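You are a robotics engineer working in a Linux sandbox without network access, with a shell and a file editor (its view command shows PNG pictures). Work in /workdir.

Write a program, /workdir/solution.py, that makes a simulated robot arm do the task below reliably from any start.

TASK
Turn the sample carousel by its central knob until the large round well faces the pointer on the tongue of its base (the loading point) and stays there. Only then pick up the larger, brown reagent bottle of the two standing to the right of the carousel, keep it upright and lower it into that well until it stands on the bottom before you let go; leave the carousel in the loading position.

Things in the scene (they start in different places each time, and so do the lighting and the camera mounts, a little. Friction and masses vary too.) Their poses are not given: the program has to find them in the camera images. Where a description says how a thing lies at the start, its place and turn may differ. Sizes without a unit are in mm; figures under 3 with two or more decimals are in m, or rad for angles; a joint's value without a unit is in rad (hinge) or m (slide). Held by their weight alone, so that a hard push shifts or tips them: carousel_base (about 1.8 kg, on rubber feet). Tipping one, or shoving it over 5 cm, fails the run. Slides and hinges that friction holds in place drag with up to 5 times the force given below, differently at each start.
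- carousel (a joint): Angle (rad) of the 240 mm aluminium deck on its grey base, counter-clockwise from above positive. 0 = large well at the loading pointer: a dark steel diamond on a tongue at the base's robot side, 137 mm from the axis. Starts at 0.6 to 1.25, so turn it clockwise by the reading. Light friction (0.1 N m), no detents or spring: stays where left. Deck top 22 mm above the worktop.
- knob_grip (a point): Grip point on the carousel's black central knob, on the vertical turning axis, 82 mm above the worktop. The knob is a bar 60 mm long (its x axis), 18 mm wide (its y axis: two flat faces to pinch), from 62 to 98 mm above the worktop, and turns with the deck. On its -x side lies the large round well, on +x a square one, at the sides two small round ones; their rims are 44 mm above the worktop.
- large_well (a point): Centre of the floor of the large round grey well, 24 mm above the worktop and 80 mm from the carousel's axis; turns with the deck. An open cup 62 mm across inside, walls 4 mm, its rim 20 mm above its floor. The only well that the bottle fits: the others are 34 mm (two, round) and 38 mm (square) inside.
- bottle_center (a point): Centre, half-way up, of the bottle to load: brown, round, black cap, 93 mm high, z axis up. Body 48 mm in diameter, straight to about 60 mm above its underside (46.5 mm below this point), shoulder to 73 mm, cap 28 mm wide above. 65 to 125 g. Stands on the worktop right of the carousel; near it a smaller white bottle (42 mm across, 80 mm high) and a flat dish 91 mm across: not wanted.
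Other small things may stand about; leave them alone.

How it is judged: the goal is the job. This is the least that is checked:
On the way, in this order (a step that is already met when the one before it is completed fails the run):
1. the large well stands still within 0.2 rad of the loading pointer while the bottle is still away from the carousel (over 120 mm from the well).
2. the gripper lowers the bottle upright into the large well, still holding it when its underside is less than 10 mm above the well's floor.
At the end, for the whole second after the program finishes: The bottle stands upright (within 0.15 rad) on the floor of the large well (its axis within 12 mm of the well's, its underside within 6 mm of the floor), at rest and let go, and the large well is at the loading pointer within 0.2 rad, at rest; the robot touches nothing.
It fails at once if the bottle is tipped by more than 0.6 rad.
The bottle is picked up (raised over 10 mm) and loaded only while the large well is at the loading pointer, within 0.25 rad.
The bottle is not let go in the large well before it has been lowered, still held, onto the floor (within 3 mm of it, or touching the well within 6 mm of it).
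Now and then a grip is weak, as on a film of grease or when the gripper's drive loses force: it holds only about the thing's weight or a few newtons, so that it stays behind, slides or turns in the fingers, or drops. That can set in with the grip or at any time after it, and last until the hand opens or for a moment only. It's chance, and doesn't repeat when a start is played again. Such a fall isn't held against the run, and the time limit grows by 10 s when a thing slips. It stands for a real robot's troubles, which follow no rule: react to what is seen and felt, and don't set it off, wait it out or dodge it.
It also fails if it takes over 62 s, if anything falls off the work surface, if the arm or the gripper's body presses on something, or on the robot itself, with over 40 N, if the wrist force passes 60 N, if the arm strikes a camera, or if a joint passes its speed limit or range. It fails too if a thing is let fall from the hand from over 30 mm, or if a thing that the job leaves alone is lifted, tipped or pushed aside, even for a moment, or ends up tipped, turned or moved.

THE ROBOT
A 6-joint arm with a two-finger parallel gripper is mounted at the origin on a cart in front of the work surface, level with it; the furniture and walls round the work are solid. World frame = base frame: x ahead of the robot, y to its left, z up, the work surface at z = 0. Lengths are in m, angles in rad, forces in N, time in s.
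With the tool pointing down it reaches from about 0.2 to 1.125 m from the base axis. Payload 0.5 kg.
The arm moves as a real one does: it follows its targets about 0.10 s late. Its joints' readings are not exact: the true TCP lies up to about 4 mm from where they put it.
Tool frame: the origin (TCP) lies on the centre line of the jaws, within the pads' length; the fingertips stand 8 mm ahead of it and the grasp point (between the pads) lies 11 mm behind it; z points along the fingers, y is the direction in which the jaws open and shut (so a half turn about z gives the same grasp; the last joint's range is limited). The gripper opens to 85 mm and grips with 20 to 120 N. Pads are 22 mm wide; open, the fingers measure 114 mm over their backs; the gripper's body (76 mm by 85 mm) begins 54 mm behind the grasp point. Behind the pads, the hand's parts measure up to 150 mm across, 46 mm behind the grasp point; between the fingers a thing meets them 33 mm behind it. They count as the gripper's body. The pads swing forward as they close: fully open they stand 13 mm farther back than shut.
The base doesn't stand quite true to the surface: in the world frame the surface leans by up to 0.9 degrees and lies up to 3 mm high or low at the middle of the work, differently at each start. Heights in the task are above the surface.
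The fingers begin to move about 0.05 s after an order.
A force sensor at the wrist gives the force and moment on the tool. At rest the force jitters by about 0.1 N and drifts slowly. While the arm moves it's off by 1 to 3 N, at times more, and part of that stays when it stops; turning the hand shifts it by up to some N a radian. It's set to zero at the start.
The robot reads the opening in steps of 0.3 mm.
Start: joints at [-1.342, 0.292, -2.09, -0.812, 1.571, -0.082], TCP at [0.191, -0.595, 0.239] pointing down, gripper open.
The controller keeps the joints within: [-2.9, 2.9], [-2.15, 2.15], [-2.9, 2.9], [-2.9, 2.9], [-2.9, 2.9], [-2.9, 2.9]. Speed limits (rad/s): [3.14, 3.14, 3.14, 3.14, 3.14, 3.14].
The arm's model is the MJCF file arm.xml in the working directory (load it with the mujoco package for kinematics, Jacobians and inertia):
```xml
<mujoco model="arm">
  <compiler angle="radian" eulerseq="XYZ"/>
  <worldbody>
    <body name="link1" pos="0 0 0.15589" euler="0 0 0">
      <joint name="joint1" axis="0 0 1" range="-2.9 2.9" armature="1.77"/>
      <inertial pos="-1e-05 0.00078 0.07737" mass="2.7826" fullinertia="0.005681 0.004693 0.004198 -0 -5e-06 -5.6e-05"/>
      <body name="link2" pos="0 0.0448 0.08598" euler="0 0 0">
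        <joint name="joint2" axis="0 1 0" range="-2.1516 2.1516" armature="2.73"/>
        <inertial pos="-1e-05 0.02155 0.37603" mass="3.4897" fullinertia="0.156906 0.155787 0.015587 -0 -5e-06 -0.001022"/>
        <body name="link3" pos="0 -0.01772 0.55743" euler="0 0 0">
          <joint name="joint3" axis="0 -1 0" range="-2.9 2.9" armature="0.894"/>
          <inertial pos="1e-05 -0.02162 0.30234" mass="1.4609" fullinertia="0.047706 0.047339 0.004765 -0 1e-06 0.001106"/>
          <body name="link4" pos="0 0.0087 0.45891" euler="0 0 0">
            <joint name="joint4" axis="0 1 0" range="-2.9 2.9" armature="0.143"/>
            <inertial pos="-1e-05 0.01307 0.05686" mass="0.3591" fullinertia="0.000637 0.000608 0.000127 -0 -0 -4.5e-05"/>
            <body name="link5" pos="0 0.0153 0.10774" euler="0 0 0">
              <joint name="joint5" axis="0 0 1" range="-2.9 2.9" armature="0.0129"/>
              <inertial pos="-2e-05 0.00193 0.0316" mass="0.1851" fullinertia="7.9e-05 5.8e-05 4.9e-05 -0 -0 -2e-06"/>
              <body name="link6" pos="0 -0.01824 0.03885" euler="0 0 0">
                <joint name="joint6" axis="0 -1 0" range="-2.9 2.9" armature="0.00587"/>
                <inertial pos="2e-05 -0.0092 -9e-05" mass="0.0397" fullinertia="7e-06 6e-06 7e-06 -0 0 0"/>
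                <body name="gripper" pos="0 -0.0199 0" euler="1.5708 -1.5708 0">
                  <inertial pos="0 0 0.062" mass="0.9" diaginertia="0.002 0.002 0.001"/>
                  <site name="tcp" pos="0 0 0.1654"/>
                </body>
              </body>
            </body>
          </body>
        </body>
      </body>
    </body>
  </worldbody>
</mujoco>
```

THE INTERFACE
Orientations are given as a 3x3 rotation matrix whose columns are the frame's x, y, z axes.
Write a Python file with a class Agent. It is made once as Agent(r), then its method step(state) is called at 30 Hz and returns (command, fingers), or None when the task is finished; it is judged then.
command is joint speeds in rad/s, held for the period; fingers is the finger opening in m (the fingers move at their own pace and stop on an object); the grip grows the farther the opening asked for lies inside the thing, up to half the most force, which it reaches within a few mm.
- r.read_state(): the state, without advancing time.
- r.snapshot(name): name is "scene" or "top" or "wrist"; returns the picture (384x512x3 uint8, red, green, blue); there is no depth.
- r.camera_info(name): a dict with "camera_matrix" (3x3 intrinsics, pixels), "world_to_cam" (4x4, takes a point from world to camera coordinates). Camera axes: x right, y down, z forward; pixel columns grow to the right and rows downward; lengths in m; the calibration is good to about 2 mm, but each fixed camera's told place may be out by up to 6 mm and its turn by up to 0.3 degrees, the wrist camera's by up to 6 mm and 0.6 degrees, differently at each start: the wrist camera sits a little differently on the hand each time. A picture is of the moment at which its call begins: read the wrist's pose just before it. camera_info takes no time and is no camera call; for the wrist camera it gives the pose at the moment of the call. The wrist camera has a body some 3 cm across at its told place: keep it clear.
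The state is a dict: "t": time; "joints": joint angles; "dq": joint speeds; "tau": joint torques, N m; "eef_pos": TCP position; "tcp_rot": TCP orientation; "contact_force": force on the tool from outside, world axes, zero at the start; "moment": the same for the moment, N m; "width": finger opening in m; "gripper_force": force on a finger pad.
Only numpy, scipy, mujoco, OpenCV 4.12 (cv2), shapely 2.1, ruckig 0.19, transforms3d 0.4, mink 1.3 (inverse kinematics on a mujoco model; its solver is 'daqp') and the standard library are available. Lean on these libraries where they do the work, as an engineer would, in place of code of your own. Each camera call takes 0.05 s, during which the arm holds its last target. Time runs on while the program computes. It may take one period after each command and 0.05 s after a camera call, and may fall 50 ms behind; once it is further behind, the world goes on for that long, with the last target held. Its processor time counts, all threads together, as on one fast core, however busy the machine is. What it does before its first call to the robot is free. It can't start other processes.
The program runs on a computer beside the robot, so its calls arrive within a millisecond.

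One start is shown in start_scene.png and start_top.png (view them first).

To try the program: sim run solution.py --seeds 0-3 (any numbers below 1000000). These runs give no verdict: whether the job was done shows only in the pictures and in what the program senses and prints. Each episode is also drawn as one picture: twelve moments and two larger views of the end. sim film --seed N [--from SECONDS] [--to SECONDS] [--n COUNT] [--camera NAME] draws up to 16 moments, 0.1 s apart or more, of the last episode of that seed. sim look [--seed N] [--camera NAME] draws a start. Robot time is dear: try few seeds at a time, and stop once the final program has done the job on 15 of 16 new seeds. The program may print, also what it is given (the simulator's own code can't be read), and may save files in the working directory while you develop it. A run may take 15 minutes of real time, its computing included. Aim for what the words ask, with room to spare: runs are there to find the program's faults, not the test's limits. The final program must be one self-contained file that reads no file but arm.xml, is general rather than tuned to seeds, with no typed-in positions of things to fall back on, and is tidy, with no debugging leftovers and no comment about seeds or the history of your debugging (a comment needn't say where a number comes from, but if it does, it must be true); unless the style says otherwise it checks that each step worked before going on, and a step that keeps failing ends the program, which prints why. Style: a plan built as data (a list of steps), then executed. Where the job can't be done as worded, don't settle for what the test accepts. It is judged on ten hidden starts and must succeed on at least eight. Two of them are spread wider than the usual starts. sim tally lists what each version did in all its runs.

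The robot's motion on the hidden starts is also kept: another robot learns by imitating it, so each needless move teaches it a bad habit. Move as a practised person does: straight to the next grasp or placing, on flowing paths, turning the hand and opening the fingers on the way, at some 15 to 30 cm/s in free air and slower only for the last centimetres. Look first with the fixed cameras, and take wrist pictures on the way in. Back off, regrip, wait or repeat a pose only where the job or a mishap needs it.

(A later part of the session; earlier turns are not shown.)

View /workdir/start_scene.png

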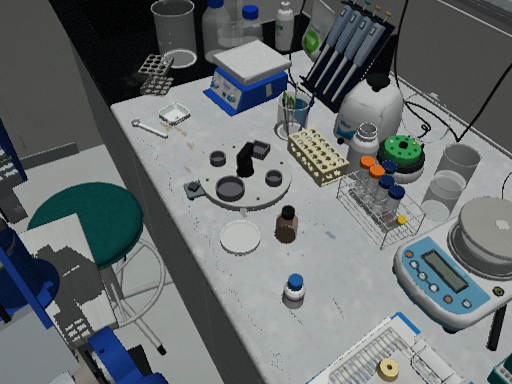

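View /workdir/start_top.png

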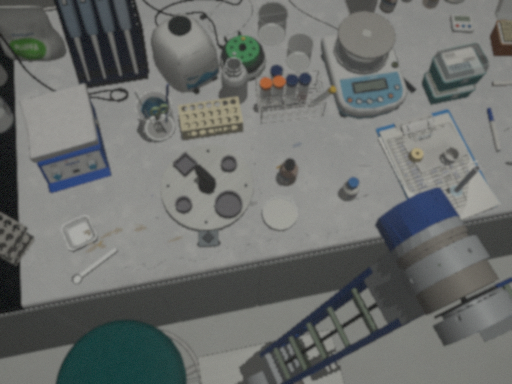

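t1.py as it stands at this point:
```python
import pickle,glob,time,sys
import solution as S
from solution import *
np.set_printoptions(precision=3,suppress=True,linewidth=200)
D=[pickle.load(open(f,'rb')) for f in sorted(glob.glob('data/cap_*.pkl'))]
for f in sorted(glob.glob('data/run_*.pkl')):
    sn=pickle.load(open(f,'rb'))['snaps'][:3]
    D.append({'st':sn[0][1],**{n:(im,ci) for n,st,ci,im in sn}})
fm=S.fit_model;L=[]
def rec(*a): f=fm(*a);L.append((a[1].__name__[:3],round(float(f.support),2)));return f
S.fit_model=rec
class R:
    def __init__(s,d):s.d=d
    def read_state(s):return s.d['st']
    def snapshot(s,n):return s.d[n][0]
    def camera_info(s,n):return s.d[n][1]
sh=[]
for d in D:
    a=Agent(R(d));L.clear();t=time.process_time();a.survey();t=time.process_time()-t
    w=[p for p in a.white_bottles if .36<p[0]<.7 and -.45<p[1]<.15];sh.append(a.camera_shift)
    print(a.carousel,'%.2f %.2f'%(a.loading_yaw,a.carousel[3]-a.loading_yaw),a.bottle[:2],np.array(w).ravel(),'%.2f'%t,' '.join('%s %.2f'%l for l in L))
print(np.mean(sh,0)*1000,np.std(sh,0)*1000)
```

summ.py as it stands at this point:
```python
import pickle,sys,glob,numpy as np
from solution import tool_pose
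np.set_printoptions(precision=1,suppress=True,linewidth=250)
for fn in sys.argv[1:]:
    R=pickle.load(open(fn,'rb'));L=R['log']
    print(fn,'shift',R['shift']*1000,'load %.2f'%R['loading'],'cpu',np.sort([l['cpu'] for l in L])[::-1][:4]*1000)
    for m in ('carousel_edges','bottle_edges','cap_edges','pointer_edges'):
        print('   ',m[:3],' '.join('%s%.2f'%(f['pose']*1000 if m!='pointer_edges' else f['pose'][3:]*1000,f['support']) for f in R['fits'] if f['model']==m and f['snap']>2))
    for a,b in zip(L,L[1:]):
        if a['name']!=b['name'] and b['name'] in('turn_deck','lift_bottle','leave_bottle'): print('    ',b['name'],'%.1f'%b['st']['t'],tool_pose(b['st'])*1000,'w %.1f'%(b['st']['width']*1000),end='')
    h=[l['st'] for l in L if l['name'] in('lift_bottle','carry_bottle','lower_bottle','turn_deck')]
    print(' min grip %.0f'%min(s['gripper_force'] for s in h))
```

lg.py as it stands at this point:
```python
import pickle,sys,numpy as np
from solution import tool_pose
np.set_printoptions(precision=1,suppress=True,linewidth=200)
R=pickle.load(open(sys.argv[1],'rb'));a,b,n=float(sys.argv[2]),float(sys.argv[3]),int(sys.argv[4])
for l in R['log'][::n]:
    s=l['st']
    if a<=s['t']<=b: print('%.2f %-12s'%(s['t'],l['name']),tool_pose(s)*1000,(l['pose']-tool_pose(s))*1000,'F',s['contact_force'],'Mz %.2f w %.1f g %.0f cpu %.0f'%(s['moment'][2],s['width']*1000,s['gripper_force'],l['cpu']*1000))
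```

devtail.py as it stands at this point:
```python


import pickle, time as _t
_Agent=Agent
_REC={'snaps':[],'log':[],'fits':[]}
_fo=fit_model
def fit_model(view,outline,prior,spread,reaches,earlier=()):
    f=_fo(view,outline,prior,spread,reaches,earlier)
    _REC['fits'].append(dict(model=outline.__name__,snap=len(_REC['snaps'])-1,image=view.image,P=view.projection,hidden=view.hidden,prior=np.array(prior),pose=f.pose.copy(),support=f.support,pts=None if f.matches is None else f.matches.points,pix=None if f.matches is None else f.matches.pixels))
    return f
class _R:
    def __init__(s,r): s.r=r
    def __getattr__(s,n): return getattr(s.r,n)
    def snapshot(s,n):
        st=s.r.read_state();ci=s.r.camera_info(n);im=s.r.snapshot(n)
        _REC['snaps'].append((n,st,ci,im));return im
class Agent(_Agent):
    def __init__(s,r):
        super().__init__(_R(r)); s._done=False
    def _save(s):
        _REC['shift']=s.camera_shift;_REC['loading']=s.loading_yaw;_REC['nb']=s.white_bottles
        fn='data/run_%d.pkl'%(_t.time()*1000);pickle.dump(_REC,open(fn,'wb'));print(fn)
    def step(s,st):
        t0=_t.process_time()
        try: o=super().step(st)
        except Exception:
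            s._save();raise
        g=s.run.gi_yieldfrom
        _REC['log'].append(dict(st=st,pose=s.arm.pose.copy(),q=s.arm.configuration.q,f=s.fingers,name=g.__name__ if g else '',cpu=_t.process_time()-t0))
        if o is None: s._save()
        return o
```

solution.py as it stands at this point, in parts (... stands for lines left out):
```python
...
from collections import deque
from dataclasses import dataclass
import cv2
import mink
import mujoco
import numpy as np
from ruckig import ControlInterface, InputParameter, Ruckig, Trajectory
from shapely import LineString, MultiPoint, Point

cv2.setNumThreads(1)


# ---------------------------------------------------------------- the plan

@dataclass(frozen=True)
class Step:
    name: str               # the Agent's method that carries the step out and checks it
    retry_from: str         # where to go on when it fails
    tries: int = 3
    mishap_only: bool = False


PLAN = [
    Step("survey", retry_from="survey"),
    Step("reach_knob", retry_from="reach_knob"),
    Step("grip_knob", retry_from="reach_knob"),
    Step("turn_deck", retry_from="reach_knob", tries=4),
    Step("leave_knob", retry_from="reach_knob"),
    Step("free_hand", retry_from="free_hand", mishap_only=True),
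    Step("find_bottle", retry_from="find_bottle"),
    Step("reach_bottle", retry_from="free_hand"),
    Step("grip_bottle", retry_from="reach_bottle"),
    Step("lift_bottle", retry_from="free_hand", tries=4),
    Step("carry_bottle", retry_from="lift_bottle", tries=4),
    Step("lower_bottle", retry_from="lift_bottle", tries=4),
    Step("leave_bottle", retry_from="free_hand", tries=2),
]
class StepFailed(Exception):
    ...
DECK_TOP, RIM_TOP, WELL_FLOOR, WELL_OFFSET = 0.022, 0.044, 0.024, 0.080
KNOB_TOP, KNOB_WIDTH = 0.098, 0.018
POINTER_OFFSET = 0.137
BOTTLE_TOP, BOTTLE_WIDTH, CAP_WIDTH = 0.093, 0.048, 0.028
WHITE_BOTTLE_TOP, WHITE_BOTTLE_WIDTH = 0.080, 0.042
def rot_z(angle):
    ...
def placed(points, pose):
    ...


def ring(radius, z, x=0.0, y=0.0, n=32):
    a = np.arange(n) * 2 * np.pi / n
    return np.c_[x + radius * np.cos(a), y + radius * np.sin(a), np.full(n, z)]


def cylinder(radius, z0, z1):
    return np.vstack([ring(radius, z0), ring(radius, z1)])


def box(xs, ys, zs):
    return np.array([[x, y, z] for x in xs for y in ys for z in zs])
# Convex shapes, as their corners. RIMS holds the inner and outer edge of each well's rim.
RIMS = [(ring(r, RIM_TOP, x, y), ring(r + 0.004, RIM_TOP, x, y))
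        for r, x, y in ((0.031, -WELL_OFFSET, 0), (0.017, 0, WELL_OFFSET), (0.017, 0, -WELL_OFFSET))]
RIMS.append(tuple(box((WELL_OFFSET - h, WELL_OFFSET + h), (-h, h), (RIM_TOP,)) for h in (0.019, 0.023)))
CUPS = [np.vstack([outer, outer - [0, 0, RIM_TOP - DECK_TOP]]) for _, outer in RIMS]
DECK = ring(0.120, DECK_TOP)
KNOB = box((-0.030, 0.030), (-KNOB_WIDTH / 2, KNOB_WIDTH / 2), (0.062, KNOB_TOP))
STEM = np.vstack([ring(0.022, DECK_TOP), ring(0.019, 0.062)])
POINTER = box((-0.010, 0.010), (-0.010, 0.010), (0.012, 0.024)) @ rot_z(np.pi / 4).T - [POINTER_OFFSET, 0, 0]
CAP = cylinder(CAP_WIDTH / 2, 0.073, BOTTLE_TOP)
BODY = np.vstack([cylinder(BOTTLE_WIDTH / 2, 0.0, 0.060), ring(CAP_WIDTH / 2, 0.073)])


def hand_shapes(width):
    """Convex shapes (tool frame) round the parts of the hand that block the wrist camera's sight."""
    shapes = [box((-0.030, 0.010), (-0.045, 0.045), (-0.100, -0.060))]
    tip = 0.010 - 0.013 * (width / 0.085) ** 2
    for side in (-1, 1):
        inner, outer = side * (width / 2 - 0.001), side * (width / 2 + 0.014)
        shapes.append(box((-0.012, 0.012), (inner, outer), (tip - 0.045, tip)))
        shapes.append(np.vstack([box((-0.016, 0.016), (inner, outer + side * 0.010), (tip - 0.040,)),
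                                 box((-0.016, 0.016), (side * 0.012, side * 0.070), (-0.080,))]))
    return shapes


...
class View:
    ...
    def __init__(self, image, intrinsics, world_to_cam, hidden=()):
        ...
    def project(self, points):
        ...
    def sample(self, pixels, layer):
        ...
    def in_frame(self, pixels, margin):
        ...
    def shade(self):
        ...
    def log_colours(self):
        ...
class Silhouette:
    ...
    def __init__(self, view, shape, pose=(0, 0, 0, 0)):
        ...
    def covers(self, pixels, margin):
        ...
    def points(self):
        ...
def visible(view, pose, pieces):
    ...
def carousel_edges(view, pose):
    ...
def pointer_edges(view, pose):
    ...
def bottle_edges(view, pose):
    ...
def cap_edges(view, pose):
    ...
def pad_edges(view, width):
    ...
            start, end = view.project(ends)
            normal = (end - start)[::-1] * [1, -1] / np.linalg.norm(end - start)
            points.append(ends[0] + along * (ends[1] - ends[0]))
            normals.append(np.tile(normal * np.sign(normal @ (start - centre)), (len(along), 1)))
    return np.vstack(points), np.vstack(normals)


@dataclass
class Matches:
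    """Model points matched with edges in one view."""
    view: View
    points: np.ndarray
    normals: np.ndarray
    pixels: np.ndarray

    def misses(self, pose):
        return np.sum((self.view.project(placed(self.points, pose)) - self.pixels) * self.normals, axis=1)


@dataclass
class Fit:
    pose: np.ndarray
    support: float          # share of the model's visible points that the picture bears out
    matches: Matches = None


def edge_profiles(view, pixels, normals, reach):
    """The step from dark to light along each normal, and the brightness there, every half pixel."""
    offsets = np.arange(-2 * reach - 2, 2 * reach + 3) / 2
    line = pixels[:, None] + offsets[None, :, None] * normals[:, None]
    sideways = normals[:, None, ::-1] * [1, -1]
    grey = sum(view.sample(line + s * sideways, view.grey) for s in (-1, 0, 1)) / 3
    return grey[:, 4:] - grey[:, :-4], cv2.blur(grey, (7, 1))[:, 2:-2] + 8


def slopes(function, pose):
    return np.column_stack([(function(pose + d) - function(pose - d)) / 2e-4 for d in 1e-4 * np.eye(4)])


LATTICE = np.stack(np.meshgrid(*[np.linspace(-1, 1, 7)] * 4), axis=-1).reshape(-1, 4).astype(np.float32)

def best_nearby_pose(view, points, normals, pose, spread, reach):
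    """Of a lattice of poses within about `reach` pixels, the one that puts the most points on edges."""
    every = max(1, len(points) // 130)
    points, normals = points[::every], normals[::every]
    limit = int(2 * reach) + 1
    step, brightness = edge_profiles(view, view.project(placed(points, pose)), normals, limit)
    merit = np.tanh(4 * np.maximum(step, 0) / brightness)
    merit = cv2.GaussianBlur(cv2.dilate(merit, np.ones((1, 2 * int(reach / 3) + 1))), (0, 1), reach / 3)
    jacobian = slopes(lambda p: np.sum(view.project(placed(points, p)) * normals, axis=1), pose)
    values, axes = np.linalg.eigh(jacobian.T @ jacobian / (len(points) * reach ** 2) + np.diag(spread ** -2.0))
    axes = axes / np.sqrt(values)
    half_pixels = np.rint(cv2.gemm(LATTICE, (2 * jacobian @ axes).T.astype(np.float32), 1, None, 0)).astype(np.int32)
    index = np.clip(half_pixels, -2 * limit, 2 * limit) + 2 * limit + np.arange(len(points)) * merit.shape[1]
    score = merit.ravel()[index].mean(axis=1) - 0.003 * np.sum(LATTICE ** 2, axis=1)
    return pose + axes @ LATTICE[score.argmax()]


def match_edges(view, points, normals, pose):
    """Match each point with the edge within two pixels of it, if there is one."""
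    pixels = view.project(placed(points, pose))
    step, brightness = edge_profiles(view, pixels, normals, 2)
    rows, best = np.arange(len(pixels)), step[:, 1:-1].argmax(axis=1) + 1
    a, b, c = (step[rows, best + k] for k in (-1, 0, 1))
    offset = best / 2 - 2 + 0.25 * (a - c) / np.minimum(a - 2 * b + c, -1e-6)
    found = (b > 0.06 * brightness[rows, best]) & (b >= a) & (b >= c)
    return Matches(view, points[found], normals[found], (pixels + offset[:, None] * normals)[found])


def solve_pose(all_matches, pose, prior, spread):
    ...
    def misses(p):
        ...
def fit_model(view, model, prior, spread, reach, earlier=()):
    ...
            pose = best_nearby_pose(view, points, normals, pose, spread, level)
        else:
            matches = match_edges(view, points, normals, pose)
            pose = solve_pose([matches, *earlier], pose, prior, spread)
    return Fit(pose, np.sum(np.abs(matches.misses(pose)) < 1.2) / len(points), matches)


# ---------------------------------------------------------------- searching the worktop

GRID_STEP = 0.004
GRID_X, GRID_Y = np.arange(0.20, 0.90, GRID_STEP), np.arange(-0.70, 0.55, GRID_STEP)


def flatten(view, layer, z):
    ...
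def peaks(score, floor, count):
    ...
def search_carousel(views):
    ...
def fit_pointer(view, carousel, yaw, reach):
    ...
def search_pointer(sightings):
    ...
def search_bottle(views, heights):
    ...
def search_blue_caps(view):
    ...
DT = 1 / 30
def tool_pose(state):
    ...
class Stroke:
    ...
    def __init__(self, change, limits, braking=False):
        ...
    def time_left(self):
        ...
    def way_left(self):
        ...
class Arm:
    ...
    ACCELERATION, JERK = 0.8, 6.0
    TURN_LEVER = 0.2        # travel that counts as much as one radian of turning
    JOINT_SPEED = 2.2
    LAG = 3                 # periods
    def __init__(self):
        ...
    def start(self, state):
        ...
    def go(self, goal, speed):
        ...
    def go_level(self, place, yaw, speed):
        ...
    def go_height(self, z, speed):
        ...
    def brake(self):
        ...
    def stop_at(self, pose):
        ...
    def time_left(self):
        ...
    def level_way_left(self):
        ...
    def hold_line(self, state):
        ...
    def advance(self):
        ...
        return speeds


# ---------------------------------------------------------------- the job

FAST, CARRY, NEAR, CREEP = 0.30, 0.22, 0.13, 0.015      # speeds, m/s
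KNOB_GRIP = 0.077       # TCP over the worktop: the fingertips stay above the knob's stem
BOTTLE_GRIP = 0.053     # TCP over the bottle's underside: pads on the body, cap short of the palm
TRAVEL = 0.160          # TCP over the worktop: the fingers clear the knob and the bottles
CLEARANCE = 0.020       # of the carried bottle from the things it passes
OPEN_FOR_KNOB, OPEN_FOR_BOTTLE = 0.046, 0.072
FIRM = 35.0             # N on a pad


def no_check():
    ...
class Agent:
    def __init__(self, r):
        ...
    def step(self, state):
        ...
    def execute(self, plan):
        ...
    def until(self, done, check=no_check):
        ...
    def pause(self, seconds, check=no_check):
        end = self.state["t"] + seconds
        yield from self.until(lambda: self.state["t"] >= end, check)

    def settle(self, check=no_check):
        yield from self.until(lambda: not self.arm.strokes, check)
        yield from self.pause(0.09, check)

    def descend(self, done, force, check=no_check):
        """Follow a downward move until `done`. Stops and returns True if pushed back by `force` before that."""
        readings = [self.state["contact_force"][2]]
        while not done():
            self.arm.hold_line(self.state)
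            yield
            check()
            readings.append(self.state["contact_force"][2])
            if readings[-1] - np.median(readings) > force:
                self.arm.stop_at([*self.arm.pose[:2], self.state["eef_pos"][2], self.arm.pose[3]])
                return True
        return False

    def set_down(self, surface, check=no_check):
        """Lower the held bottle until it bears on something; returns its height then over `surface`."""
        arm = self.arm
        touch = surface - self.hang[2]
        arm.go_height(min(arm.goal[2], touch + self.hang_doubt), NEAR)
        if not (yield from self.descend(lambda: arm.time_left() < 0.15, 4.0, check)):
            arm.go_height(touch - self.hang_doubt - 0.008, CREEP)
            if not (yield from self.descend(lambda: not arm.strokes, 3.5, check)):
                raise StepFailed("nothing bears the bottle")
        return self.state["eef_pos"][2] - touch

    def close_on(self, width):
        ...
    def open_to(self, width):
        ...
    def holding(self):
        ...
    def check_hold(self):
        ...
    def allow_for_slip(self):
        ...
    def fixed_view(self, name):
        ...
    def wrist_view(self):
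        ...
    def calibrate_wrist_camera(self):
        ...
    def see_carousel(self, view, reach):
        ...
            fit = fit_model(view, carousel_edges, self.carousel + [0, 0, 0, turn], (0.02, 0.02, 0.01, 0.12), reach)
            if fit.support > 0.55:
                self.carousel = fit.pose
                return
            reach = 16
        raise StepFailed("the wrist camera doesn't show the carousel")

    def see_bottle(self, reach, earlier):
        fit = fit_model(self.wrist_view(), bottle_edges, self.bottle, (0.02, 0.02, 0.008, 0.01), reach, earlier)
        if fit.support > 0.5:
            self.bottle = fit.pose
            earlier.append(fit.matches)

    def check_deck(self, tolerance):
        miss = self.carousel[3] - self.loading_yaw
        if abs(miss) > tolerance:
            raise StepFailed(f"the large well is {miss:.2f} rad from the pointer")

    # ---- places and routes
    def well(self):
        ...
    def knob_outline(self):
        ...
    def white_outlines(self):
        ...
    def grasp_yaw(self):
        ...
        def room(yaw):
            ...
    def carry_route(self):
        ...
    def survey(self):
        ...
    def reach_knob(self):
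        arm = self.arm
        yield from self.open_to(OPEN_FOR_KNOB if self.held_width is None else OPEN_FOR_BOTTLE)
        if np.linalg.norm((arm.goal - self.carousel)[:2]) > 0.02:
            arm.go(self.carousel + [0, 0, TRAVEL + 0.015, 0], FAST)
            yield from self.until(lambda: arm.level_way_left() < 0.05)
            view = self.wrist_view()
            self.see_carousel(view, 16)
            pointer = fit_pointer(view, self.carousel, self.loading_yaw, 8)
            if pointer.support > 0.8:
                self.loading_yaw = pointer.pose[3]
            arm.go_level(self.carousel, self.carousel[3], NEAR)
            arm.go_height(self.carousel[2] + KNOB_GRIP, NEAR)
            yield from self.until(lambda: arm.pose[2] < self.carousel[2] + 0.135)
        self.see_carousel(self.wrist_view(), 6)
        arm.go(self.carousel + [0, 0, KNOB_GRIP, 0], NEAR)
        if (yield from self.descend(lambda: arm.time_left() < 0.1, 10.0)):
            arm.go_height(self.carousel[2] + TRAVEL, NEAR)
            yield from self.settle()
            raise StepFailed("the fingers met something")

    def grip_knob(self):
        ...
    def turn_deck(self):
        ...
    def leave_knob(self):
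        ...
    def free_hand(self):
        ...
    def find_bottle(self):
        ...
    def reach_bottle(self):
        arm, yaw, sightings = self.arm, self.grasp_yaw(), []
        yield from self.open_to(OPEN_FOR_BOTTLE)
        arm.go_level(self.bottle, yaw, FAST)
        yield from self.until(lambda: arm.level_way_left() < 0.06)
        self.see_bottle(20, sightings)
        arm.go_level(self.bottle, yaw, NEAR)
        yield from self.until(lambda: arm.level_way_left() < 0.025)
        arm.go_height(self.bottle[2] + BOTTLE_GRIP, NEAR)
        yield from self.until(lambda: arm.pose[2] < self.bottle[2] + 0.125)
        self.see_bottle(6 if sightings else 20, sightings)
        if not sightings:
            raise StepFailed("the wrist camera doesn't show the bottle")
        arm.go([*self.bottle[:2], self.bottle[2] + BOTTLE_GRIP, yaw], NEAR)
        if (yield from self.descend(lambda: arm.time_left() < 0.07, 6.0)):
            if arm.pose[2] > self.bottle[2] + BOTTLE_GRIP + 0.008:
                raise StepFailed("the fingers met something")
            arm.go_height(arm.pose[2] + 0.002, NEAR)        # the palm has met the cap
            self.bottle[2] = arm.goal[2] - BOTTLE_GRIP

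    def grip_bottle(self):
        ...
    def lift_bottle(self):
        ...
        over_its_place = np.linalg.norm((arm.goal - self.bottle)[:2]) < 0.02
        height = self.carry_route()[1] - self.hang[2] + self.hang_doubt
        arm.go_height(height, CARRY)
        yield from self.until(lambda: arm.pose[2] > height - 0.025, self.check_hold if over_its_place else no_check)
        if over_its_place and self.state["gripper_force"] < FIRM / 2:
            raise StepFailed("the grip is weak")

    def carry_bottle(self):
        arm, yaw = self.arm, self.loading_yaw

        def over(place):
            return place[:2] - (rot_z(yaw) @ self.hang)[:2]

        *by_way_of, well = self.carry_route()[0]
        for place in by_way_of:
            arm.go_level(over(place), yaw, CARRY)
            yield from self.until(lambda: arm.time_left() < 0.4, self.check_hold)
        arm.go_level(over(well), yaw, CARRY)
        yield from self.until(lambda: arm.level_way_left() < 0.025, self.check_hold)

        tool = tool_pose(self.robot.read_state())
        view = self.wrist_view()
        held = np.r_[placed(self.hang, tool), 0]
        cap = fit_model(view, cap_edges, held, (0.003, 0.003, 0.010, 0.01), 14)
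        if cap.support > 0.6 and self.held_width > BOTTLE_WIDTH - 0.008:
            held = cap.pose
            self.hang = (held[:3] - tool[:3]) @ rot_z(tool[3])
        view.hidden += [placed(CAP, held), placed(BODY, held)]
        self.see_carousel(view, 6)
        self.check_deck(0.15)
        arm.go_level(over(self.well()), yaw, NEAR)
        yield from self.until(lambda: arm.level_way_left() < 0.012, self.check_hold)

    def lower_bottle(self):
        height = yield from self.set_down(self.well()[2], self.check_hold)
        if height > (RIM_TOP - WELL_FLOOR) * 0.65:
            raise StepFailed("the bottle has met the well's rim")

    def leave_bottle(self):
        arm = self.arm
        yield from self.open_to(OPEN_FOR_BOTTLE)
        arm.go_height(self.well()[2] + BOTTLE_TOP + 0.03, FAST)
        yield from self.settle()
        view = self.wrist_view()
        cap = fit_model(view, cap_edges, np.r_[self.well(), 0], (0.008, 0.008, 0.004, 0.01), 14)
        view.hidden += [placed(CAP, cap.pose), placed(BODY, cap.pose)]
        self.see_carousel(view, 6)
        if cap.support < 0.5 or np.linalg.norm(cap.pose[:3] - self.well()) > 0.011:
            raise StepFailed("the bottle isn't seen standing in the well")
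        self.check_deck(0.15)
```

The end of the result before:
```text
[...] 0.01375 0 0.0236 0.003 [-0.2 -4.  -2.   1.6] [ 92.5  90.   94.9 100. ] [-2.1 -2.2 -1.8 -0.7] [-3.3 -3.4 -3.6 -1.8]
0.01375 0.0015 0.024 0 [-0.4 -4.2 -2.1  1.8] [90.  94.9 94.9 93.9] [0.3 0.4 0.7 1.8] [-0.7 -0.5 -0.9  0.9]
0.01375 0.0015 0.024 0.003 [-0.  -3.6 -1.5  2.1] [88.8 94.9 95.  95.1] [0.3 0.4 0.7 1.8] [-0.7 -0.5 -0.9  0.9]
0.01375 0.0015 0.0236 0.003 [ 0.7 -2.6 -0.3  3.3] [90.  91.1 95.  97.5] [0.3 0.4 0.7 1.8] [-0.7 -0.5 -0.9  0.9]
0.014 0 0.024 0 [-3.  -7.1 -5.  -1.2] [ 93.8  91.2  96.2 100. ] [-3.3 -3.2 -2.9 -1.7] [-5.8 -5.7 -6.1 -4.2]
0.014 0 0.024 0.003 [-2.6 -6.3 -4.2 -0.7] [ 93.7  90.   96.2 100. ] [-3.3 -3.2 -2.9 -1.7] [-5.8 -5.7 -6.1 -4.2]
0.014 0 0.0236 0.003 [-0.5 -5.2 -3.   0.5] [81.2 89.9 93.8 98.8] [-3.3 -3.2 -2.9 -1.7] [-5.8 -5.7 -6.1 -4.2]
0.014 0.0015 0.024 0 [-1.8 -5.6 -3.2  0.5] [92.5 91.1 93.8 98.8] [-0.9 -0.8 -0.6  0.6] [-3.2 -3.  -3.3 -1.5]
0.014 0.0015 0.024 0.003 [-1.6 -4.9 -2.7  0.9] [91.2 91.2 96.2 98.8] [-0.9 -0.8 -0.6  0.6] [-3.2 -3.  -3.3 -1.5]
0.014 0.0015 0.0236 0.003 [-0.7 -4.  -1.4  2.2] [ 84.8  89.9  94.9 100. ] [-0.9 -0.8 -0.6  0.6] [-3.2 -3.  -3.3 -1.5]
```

```bash
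cd /workdir; python - <<'E'
s=open('solution.py').read()
def rep(a,b):
    global s
    assert s.count(a)==1,a
    s=s.replace(a,b)
def between(a,b,new):
    global s
    i=s.index(a);j=s.index(b,i);s=s[:i]+new+s[j:]
between("CAP = cylinder","\n\ndef hand_shapes","""CAP = turned_shape((0.01375, 0.073), (0.01375, 0.0915), (0.01225, BOTTLE_TOP))
BODY = turned_shape((0.0206, 0.0), (0.0236, 0.003), (0.0236, 0.060), (0.014, 0.073))
""")
between("def cylinder(","def box(","""def turned_shape(*profile):
    return np.vstack([ring(radius, z) for radius, z in profile])


""")
rep("STEM = np.vstack([ring(0.022, DECK_TOP), ring(0.019, 0.062)])","STEM = turned_shape((0.022, DECK_TOP), (0.019, 0.062))")
between("@dataclass\nclass Matches","def edge_profiles","""@dataclass
class Fit:
    pose: np.ndarray
    support: float          # share of the model's visible points that the picture bears out


""")
between("def slopes(","LATTICE =",'''def edge_slopes(view, points, normals, pose):
    """How far each point moves along its normal, in pixels, per unit change of the pose."""
    moves = [view.project(placed(points, pose + d)) - view.project(placed(points, pose - d)) for d in 1e-4 * np.eye(4)]
    return np.sum(np.array(moves) * normals, axis=2).T / 2e-4


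''')
rep("jacobian = slopes(lambda p: np.sum(view.project(placed(points, p)) * normals, axis=1), pose)","jacobian = edge_slopes(view, points, normals, pose)")
between("def match_edges","# ---------------------------------------------------------------- searching",'''def snap_to_edges(view, points, normals, pose, prior, spread):
    """One robust Gauss-Newton step towards the edges within two pixels, held loosely to a prior."""
    step, brightness = edge_profiles(view, view.project(placed(points, pose)), normals, 2)
    rows, best = np.arange(len(points)), step[:, 1:-1].argmax(axis=1) + 1
    a, b, c = (step[rows, best + k] for k in (-1, 0, 1))
    found = (b > 0.06 * brightness[rows, best]) & (b >= a) & (b >= c)
    gap = (best / 2 - 2 + 0.25 * (a - c) / np.minimum(a - 2 * b + c, -1e-6))[found]
    jacobian, hold, move = edge_slopes(view, points, normals, pose)[found], np.diag(10 / spread ** 2), np.zeros(4)
    for _ in range(5):
        weighted = jacobian.T / (1 + (gap - jacobian @ move) ** 2)
        move = np.linalg.solve(weighted @ jacobian + hold, weighted @ gap + hold @ (prior - pose))
    return Fit(pose + move, np.sum(np.abs(gap - jacobian @ move) < 1.2) / len(points))


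def fit_model(view, model, prior, spread, reach):
    """Move a model onto the picture's edges, coarse to fine, from up to `reach` pixels away."""
    fit, spread = Fit(np.array(prior), 0.0), np.array(spread)
    for level in [r for r in (reach, reach / 2.2, reach / 4.8) if r > 1.5] + [None, None]:
        points, normals = model(view, fit.pose)
        if len(points) < 10:
            return Fit(np.array(prior), 0.0)
        if level:
            fit.pose = best_nearby_pose(view, points, normals, fit.pose, spread, level)
        else:
            fit = snap_to_edges(view, points, normals, fit.pose, prior, spread)
    return fit


''')
between("    def see_bottle(","    def check_deck","")
rep('''    def descend(self, done''','''    def swoop(self, z):
        """Bend the level move down towards height z, and wait until it runs straight down.

        Sideways motion blurs the wrist camera's pictures, so that is the moment to take one."""
        yield from self.until(lambda: self.arm.level_way_left() < 0.03)
        self.arm.go_height(z, NEAR)
        yield from self.until(lambda: self.arm.level_way_left() < 0.0005)

    def descend(self, done''')
between('''            arm.go(self.carousel + [0, 0, TRAVEL + 0.015, 0], FAST)''','''        arm.go(self.carousel + [0, 0, KNOB_GRIP, 0], NEAR)''','''            arm.go(self.carousel + [0, 0, TRAVEL + 0.02, 0], FAST)
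            yield from self.swoop(self.carousel[2] + KNOB_GRIP)
        view = self.wrist_view()
        self.see_carousel(view, 16)
        pointer = fit_pointer(view, self.carousel, self.loading_yaw, 6)
        if pointer.support > 0.8 and abs(pointer.pose[3] - self.loading_yaw) < 0.06:
            self.loading_yaw = pointer.pose[3]
''')
between('''        arm, yaw, sightings = ''','''        arm.go([*self.bottle[:2]''','''        arm, yaw = self.arm, self.grasp_yaw()
        yield from self.open_to(OPEN_FOR_BOTTLE)
        arm.go_level(self.bottle, yaw, FAST)
        yield from self.swoop(self.bottle[2] + BOTTLE_GRIP)
        yield from self.until(lambda: arm.pose[2] < self.bottle[2] + BOTTLE_TOP + 0.04)
        fit = fit_model(self.wrist_view(), bottle_edges, self.bottle, (0.02, 0.02, 0.01, 0.01), 22)
        if fit.support < 0.55:
            raise StepFailed("the wrist camera doesn't show the bottle")
        self.bottle = fit.pose
''')
between('''    def carry_bottle(self):''','''    def leave_bottle''','''    def carry_bottle(self):
        arm = self.arm
        *by_way_of, well = self.carry_route()[0]
        for place in by_way_of:
            self.bring_over(place, CARRY)
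            yield from self.until(lambda: arm.time_left() < 0.4, self.check_hold)
        self.bring_over(well, CARRY)
        yield from self.until(lambda: arm.level_way_left() < 0.012, self.check_hold)

    def lower_bottle(self):
        arm = self.arm
        arm.go_height(self.well()[2] - self.hang[2] + self.hang_doubt, NEAR)
        yield from self.until(lambda: arm.level_way_left() < 0.0005, self.check_hold)
        self.see_load()
        self.check_deck(0.15)
        self.bring_over(self.well(), NEAR)
        height = yield from self.set_down(self.well()[2], self.check_hold)
        if height > (RIM_TOP - WELL_FLOOR) * 0.65:
            raise StepFailed("the bottle has met the well's rim")

''')
rep('''    def check_deck(''','''    def see_load(self):
        """Measure how the bottle sits in the hand, and where the carousel is below it."""
        tool = tool_pose(self.robot.read_state())
        view = self.wrist_view()
        held = np.r_[placed(self.hang, tool), 0]
        cap = fit_model(view, cap_edges, held, (0.004, 0.003, 0.010, 0.01), 14)
        if cap.support > 0.6 and self.held_width > BOTTLE_WIDTH - 0.008:
            held = cap.pose
            self.hang = (held[:3] - tool[:3]) @ rot_z(tool[3])
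        view.hidden += [placed(CAP, held), placed(BODY, held)]
        self.see_carousel(view, 6)

    def check_deck(''')
rep('''    def set_down(self''','''    def bring_over(self, place, speed):
        """Move level so that the held bottle comes over the place, with the hand at the loading heading."""
        self.arm.go_level(place[:2] - (rot_z(self.loading_yaw) @ self.hang)[:2], self.loading_yaw, speed)

    def set_down(self''')
rep("arm.go_height(min(arm.goal[2], touch + self.hang_doubt), NEAR)","arm.go_height(min(arm.pose[2], touch + self.hang_doubt), NEAR)")
rep("""        if cap.support < 0.5 or np.linalg.norm(cap.pose[:3] - self.well()) > 0.011:""","""        miss = cap.pose[:3] - self.well()
        if cap.support < 0.5 or np.linalg.norm(miss[:2]) > 0.011 or abs(miss[2]) > 0.008:""")
rep("(0.008, 0.008, 0.004, 0.01), 14)","(0.008, 0.008, 0.008, 0.01), 14)")
open('solution.py','w').write(s)
s=open('devtail.py').read()
rep("reaches,earlier=()):","reaches):");rep("reaches,earlier)","reaches)")
rep("pts=None if f.matches is None else f.matches.points,pix=None if f.matches is None else f.matches.pixels","pts=outline(view,f.pose)[0]")
open('devtail.py','w').write(s)
E
export OPENBLAS_NUM_THREADS=1; python t1.py | cut -c1-60 | tail -15;  mv data/run_* old/
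cat solution.py devtail.py > dev.py; sed 's/^BOTTLE_GRIP = 0.053/BOTTLE_GRIP = 0.044/' dev.py > palm.py; sim run palm.py --seeds 11; sim run dev.py --seeds 12-15;python summ.py data/run_*; f=$(ls data/run_*|head -1); python lg.py $f 7.3 8.5 1 | cut -c1-130
```

```text
[ 0.532  0.158 -0.     0.725] 0.08 0.65 [ 0.406 -0.361] [ 0.
[0.571 0.176 0.    0.706] -0.27 0.97 [ 0.579 -0.239] [ 0.524
[ 0.534  0.062 -0.     0.484] -0.14 0.63 [ 0.52  -0.215] [ 0
[ 0.546  0.047 -0.     0.698] -0.29 0.98 [ 0.625 -0.21 ] [ 0
[0.522 0.075 0.    1.155] -0.08 1.24 [ 0.569 -0.213] [ 0.476
[ 0.527  0.14  -0.     1.367] 0.21 1.16 [ 0.578 -0.334] [ 0.
[0.573 0.16  0.    0.603] -0.18 0.78 [ 0.466 -0.218] [ 0.556
[0.517 0.142 0.    1.256] 0.20 1.06 [ 0.62  -0.034] [ 0.48  
[0.549 0.028 0.    0.682] -0.24 0.92 [ 0.466 -0.178] [ 0.628
[ 0.512  0.022 -0.     0.371] -0.32 0.69 [ 0.511 -0.194] [ 0
[ 0.532  0.158 -0.     0.726] 0.08 0.65 [ 0.406 -0.361] [ 0.
[ 0.512  0.022 -0.     0.373] -0.32 0.69 [ 0.511 -0.194] [ 0
[0.571 0.176 0.    0.707] -0.27 0.98 [ 0.578 -0.239] [ 0.524
[ 0.517  0.142 -0.     1.256] 0.20 1.06 [ 0.62  -0.034] [ 0.
[-0.156  0.109 -1.001] [2.489 1.983 2.366]
seed 11: ran (13.3 s, 0.1 s of it while the program computed)
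  peaks (forces smoothed over 0.04 s; joint_speed as a share of its limit): {'wrist_N': 8.61, 'joint_speed': 0.33}
  printed:
    11.8 s: the bottle stands in the large well, at the loading point.
    data/run_1799224680838.pkl
seed 11 drawn, picture: /workdir/pics/film_19_11.png
1 run
seed 12: ran (15.13 s, 0.17 s of it while the program computed)
  peaks (forces smoothed over 0.04 s; joint_speed as a share of its limit): {'wrist_N': 7.4, 'joint_speed': 0.33}
  printed:
    13.8 s: the bottle stands in the large well, at the loading point.
    data/run_1799224725074.pkl
seed 13: ran (13.59 s, 0.19 s of it while the program computed)
  peaks (forces smoothed over 0.04 s; joint_speed as a share of its limit): {'wrist_N': 20.0, 'joint_speed': 0.33}
  printed:
    12.2 s: the bottle stands in the large well, at the loading point.
    data/run_1799224723532.pkl
seed 14: ran (15.48 s, 0.18 s of it while the program computed)
  peaks (forces smoothed over 0.04 s; joint_speed as a share of its limit): {'wrist_N': 35.19, 'joint_speed': 0.34}
  printed:
    14.1 s: the bottle stands in the large well, at the loading point.
    data/run_1799224725258.pkl
seed 15: ran (14.53 s, 0.23 s of it while the program computed)
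  peaks (forces smoothed over 0.04 s; joint_speed as a share of its limit): {'wrist_N': 20.56, 'joint_speed': 0.34}
  printed:
    13.2 s: the bottle stands in the large well, at the loading point.
    data/run_1799224730317.pkl
seed 12 drawn, picture: /workdir/pics/film_23_12.png
seed 13 drawn, picture: /workdir/pics/film_23_13.png
seed 14 drawn, picture: /workdir/pics/film_23_14.png
seed 15 drawn, picture: /workdir/pics/film_23_15.png
4 run
data/run_1799224680838.pkl shift [-3.7  1.5  1.1] load -0.32 cpu [191.7  88.4  61.8  61. ]
    car [517.7  24.8  -7.  369.5]0.92 [ 517.3   25.3   -3.2 -307.2]0.79 [ 517.5   25.6   -5.9 -307.4]0.83 [ 516.9   24.6   -5.9 -307.2]0.90
    bot [ 515.2 -190.3   -7.2    0. ]0.95
    cap [439.1  44.5  68.1  -0. ]1.00 [439.1  50.1  18.   -0. ]0.98
    poi [-316.1]0.00
     turn_deck 4.0 [515.9  25.3  71.4 370.3] w 17.2     lift_bottle 8.1 [ 515.1 -188.2   37.8 -316.8] w 45.6     leave_bottle 10.8 [ 437.9   50.    61.7 -316.4] w 45.3 min grip 54
data/run_1799224723532.pkl shift [ 0.9  2.8 -3.3] load -0.16 cpu [504.3  96.4  65.6  57.5]
    car [536.9  49.9  -2.  486.1]0.89 [ 536.6   49.3   -1.6 -149.1]0.92 [ 536.6   49.1   -1.7 -148.3]0.93 [ 536.7   48.9   -1.8 -148.1]0.93
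    bot [ 619.7 -155.7   -3.5    0. ]0.94
    cap [455.4  54.5  66.2  -0.1]1.00 [456.9  60.9  23.1  -0. ]1.00
    poi [-160.1]0.00
     turn_deck 4.3 [534.9  49.   76.2 488.7] w 17.2     lift_bottle 8.4 [ 619.1 -156.1   50.3 -160.2] w 45.0     leave_bottle 11.3 [ 455.8   61.3   77.4 -160.5] w 45.0 min grip 60
data/run_1799224725074.pkl shift [ 3.1 -0.6 -4.4] load -0.21 cpu [466.   64.9  60.   58.7]
    car [518.5  96.5  -2.5 602.5]0.97 [ 518.9   97.2   -2.2 -200.9]0.95 [ 518.7   97.1   -3.  -199.6]0.97 [ 518.8   97.1   -2.9 -200.6]0.96
    bot [ 599.6 -236.6    0.7   -0.1]0.94
    cap [439.1 106.6 104.8   0.1]1.00 [438.8 113.9  21.   -0. ]0.98
    poi [-205.5]0.00
     turn_deck 4.4 [517.2  96.1  75.9 603.3] w 17.2     lift_bottle 9.0 [ 599.2 -236.9   54.4 -205.2] w 44.8     leave_bottle 12.8 [ 438.2  113.7   74.4 -205.7] w 46.1 min grip 24
data/run_1799224725258.pkl shift [-1.4  1.3 -1.7] load 0.27 cpu [512.5  64.9  61.3  61.1]
    car [ 530.9   92.4   -3.4 1271.9]0.90 [530.8  92.7  -2.7 274. ]0.88 [530.6  93.1  -3.6 274.3]0.95 [530.6  93.   -3.6 274.7]0.95
    bot [ 494.5 -316.3   -0.9    0. ]0.99
    cap [454.7  65.8 101.   -0.1]0.97 [453.2  71.5  20.   -0. ]0.83
    poi [253.7]0.75
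     turn_deck 4.5 [ 530.3   90.6   75.2 1273.8] w 17.2     lift_bottle 9.4 [ 493.8 -316.3   53.2  267.4] w 44.8     leave_bottle 13.1 [452.7  71.2  74.9 266.7] w 45.6 min grip 38
data/run_1799224730317.pkl shift [ 2.2 -5.6 -4.1] load -0.31 cpu [507.   68.8  65.   62.6]
    car [532.5  69.2  -4.1 660.4]0.88 [ 532.2   70.8   -1.2 -308.3]0.80 [ 531.8   72.4   -4.7 -309.3]0.89 [ 531.7   71.    -3.8 -309.4]0.92
    bot [ 497.5 -185.5   -8.7    0. ]0.84
    cap [454.7  89.2 107.    0.1]0.89 [454.5  97.6  21.    0. ]1.00
    poi [-314.5]0.95
     turn_deck 4.4 [531.4  68.4  74.7 661.6] w 17.2     lift_bottle 8.9 [ 497.7 -183.7   45.7 -315.2] w 44.8     leave_bottle 12.2 [ 452.9   97.6   73.3 -314.9] w 44.8 min grip 60
7.30 reach_bottle [ 514.1 -195.5  105.5 -317.3] [  0.9   5.  -22.5   1.2] F [ 1.3 -0.1  0.1] Mz 0.01 w 72.1 g 0 cpu 1
7.33 reach_bottle [ 514.5 -195.2   99.8 -318.1] [  0.7   4.9 -21.4   2. ] F [ 1.3  0.2 -0.4] Mz 0.00 w 72.1 g 0 cpu 1
7.37 reach_bottle [ 514.8 -194.9   94.2 -318.6] [  0.4   4.6 -20.2   2.5] F [ 1.8  0.8 -1. ] Mz 0.00 w 72.1 g 0 cpu 0
7.40 reach_bottle [ 515.1 -194.6   88.9 -318.9] [  0.1   4.3 -19.2   2.8] F [ 1.6  0.8 -0.5] Mz -0.00 w 72.1 g 0 cpu 0
7.43 reach_bottle [ 515.3 -194.4   83.8 -319.1] [ -0.1   4.1 -18.5   3. ] F [ 1.3  0.4 -0.5] Mz 0.00 w 72.1 g 0 cpu 0
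7.47 reach_bottle [ 515.4 -194.2   79.1 -319.3] [ -0.2   3.9 -18.1   3.3] F [ 1.6  0.3 -0.1] Mz 0.00 w 72.1 g 0 cpu 0
7.50 reach_bottle [ 515.4 -193.9   74.6 -319.6] [ -0.2   3.6 -17.9   3.5] F [ 1.5  0.8 -0.1] Mz 0.00 w 72.1 g 0 cpu 2
7.53 reach_bottle [ 515.4 -193.6   70.2 -319.7] [ -0.2   3.3 -17.8   3.6] F [ 1.4  0.6 -0.1] Mz 0.00 w 72.1 g 0 cpu 0
7.57 reach_bottle [ 515.4 -193.2   65.8 -319.8] [ -0.2   2.9 -17.5   3.7] F [1.4 0.5 0.1] Mz -0.00 w 72.1 g 0 cpu 0
7.60 reach_bottle [ 515.4 -192.9   61.5 -319.9] [ -0.2   2.6 -16.9   3.8] F [1.6 0.3 0. ] Mz 0.01 w 72.1 g 0 cpu 0
7.63 reach_bottle [ 515.4 -192.6   57.2 -319.9] [ -0.2   2.3 -15.7   3.8] F [1.2 0.8 0.6] Mz 0.01 w 72.1 g 0 cpu 0
7.67 reach_bottle [ 515.3 -192.3   52.9 -319.9] [ -0.1   2.  -13.7   3.9] F [ 1.7  1.1 -0. ] Mz 0.01 w 72.1 g 0 cpu 0
7.70 reach_bottle [ 515.2 -192.    48.9 -320.1] [ -0.    1.7 -11.1   4. ] F [1.6 0.5 0.4] Mz 0.00 w 72.1 g 0 cpu 0
7.73 reach_bottle [ 515.1 -191.6   45.3 -320.3] [ 0.1  1.3 -8.2  4.2] F [ 2.1  0.4 -0.5] Mz 0.01 w 72.1 g 0 cpu 2
7.77 grip_bottle  [ 514.8 -191.1   42.3 -320.2] [ 0.4  0.8 -5.4  4.2] F [ 1.9 -0.1 -0.2] Mz -0.01 w 72.1 g 0 cpu 1
7.80 grip_bottle  [ 514.5 -190.5   39.9 -320.1] [ 0.7  0.2 -3.1  4. ] F [ 1.9  0.5 -0.3] Mz 0.00 w 72.1 g 0 cpu 1
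7.83 grip_bottle  [ 514.4 -189.9   38.4 -319.7] [ 0.8 -0.4 -1.6  3.6] F [ 2.1  0.7 -0.3] Mz 0.01 w 70.5 g 0 cpu 0
7.87 grip_bottle  [ 514.2 -189.4   37.5 -319.3] [ 1.  -0.9 -0.7  3.2] F [ 1.7  0.5 -0.6] Mz 0.02 w 66.2 g 0 cpu 0
7.90 grip_bottle  [ 514.2 -189.    37.2 -318.8] [ 0.9 -1.3 -0.4  2.8] F [ 1.4  0.5 -0.2] Mz 0.01 w 61.4 g 0 cpu 0
7.93 grip_bottle  [ 514.4 -188.7   37.2 -318.3] [ 0.8 -1.6 -0.4  2.2] F [1.5 0.6 0.1] Mz 0.01 w 56.5 g 0 cpu 1
7.97 grip_bottle  [ 514.5 -188.4   37.3 -317.9] [ 0.7 -1.9 -0.4  1.8] F [1.7 0.7 0.2] Mz 0.00 w 51.7 g 0 cpu 0
8.00 grip_bottle  [ 514.6 -188.3   37.4 -317.6] [ 0.6 -2.  -0.6  1.5] F [-2.8  3.6 15.3] Mz 0.03 w 46.6 g 23 cpu 0
8.03 grip_bottle  [ 515.2 -188.4   37.7 -317.1] [-0.  -1.9 -0.9  1. ] F [-0.   0.8 12.4] Mz -0.01 w 45.6 g 62 cpu 0
8.07 lift_bottle  [ 515.1 -188.2   37.8 -316.8] [ 0.  -2.1 -0.9  0.7] F [ 1.  -0.2  4.4] Mz 0.01 w 45.6 g 61 cpu 2
8.10 lift_bottle  [ 515.2 -188.1   37.8 -316.6] [ 0.  -2.2 -0.7  0.5] F [ 1.4 -0.4  4.1] Mz 0.00 w 45.6 g 61 cpu 0
8.13 lift_bottle  [ 515.2 -188.1   37.8 -316.5] [-0.  -2.2  0.   0.4] F [ 1.4 -0.9  3.9] Mz 0.01 w 45.6 g 61 cpu 2
8.17 lift_bottle  [ 515.2 -188.    37.8 -316.4] [-0.1 -2.3  1.4  0.3] F [ 1.5 -0.7  4.1] Mz 0.00 w 45.6 g 61 cpu 0
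8.20 lift_bottle  [ 515.3 -188.    37.8 -316.4] [-0.1 -2.3  3.6  0.3] F [ 1.6 -0.5  4.1] Mz 0.00 w 45.6 g 61 cpu 0
8.23 lift_bottle  [ 515.2 -188.    37.8 -316.3] [-0.1 -2.3  6.8  0.2] F [ 1.7 -0.8  6.7] Mz -0.00 w 45.6 g 62 cpu 1
8.27 lift_bottle  [ 515.  -187.8   37.8 -316.3] [ 0.1 -2.5 10.7  0.3] F [ 4.2 -1.   4.4] Mz 0.01 w 45.6 g 62 cpu 0
8.30 lift_bottle  [ 513.9 -187.2   37.9 -316.3] [ 1.3 -3.1 15.5  0.2] F [ 1.8  0.5 -0.7] Mz 0.00 w 45.6 g 61 cpu 0
8.33 lift_bottle  [ 512.7 -186.7   38.7 -316.3] [ 2.5 -3.6 20.3  0.2] F [ 1.6  0.4 -2.7] Mz 0.00 w 45.6 g 61 cpu 0
8.37 lift_bottle  [ 512.1 -186.4   41.  -316.4] [ 3.1 -3.9 24.1  0.3] F [ 1.4  0.1 -2.3] Mz 0.00 w 45.6 g 61 cpu 0
8.40 lift_bottle  [ 511.8 -186.3   44.7 -315.6] [ 3.3 -4.  26.7 -0.5] F [ 2.   0.5 -2. ] Mz -0.00 w 45.6 g 61 cpu 1
8.43 lift_bottle  [ 511.5 -186.2   49.3 -315.3] [ 3.6 -4.1 28.5 -0.8] F [ 1.2  0.2 -1.7] Mz 0.00 w 45.6 g 61 cpu 0
8.47 lift_bottle  [ 511.2 -186.    54.7 -315. ] [ 4.  -4.3 29.3 -1.1] F [ 2.4  0.8 -1.6] Mz 0.01 w 45.6 g 61 cpu 0
8.50 carry_bottle [ 510.8 -185.8   60.4 -314.8] [ 4.4 -4.4 29.4 -1.3] F [ 1.8  0.4 -2.2] Mz -0.00 w 45.6 g 61 cpu 4
```

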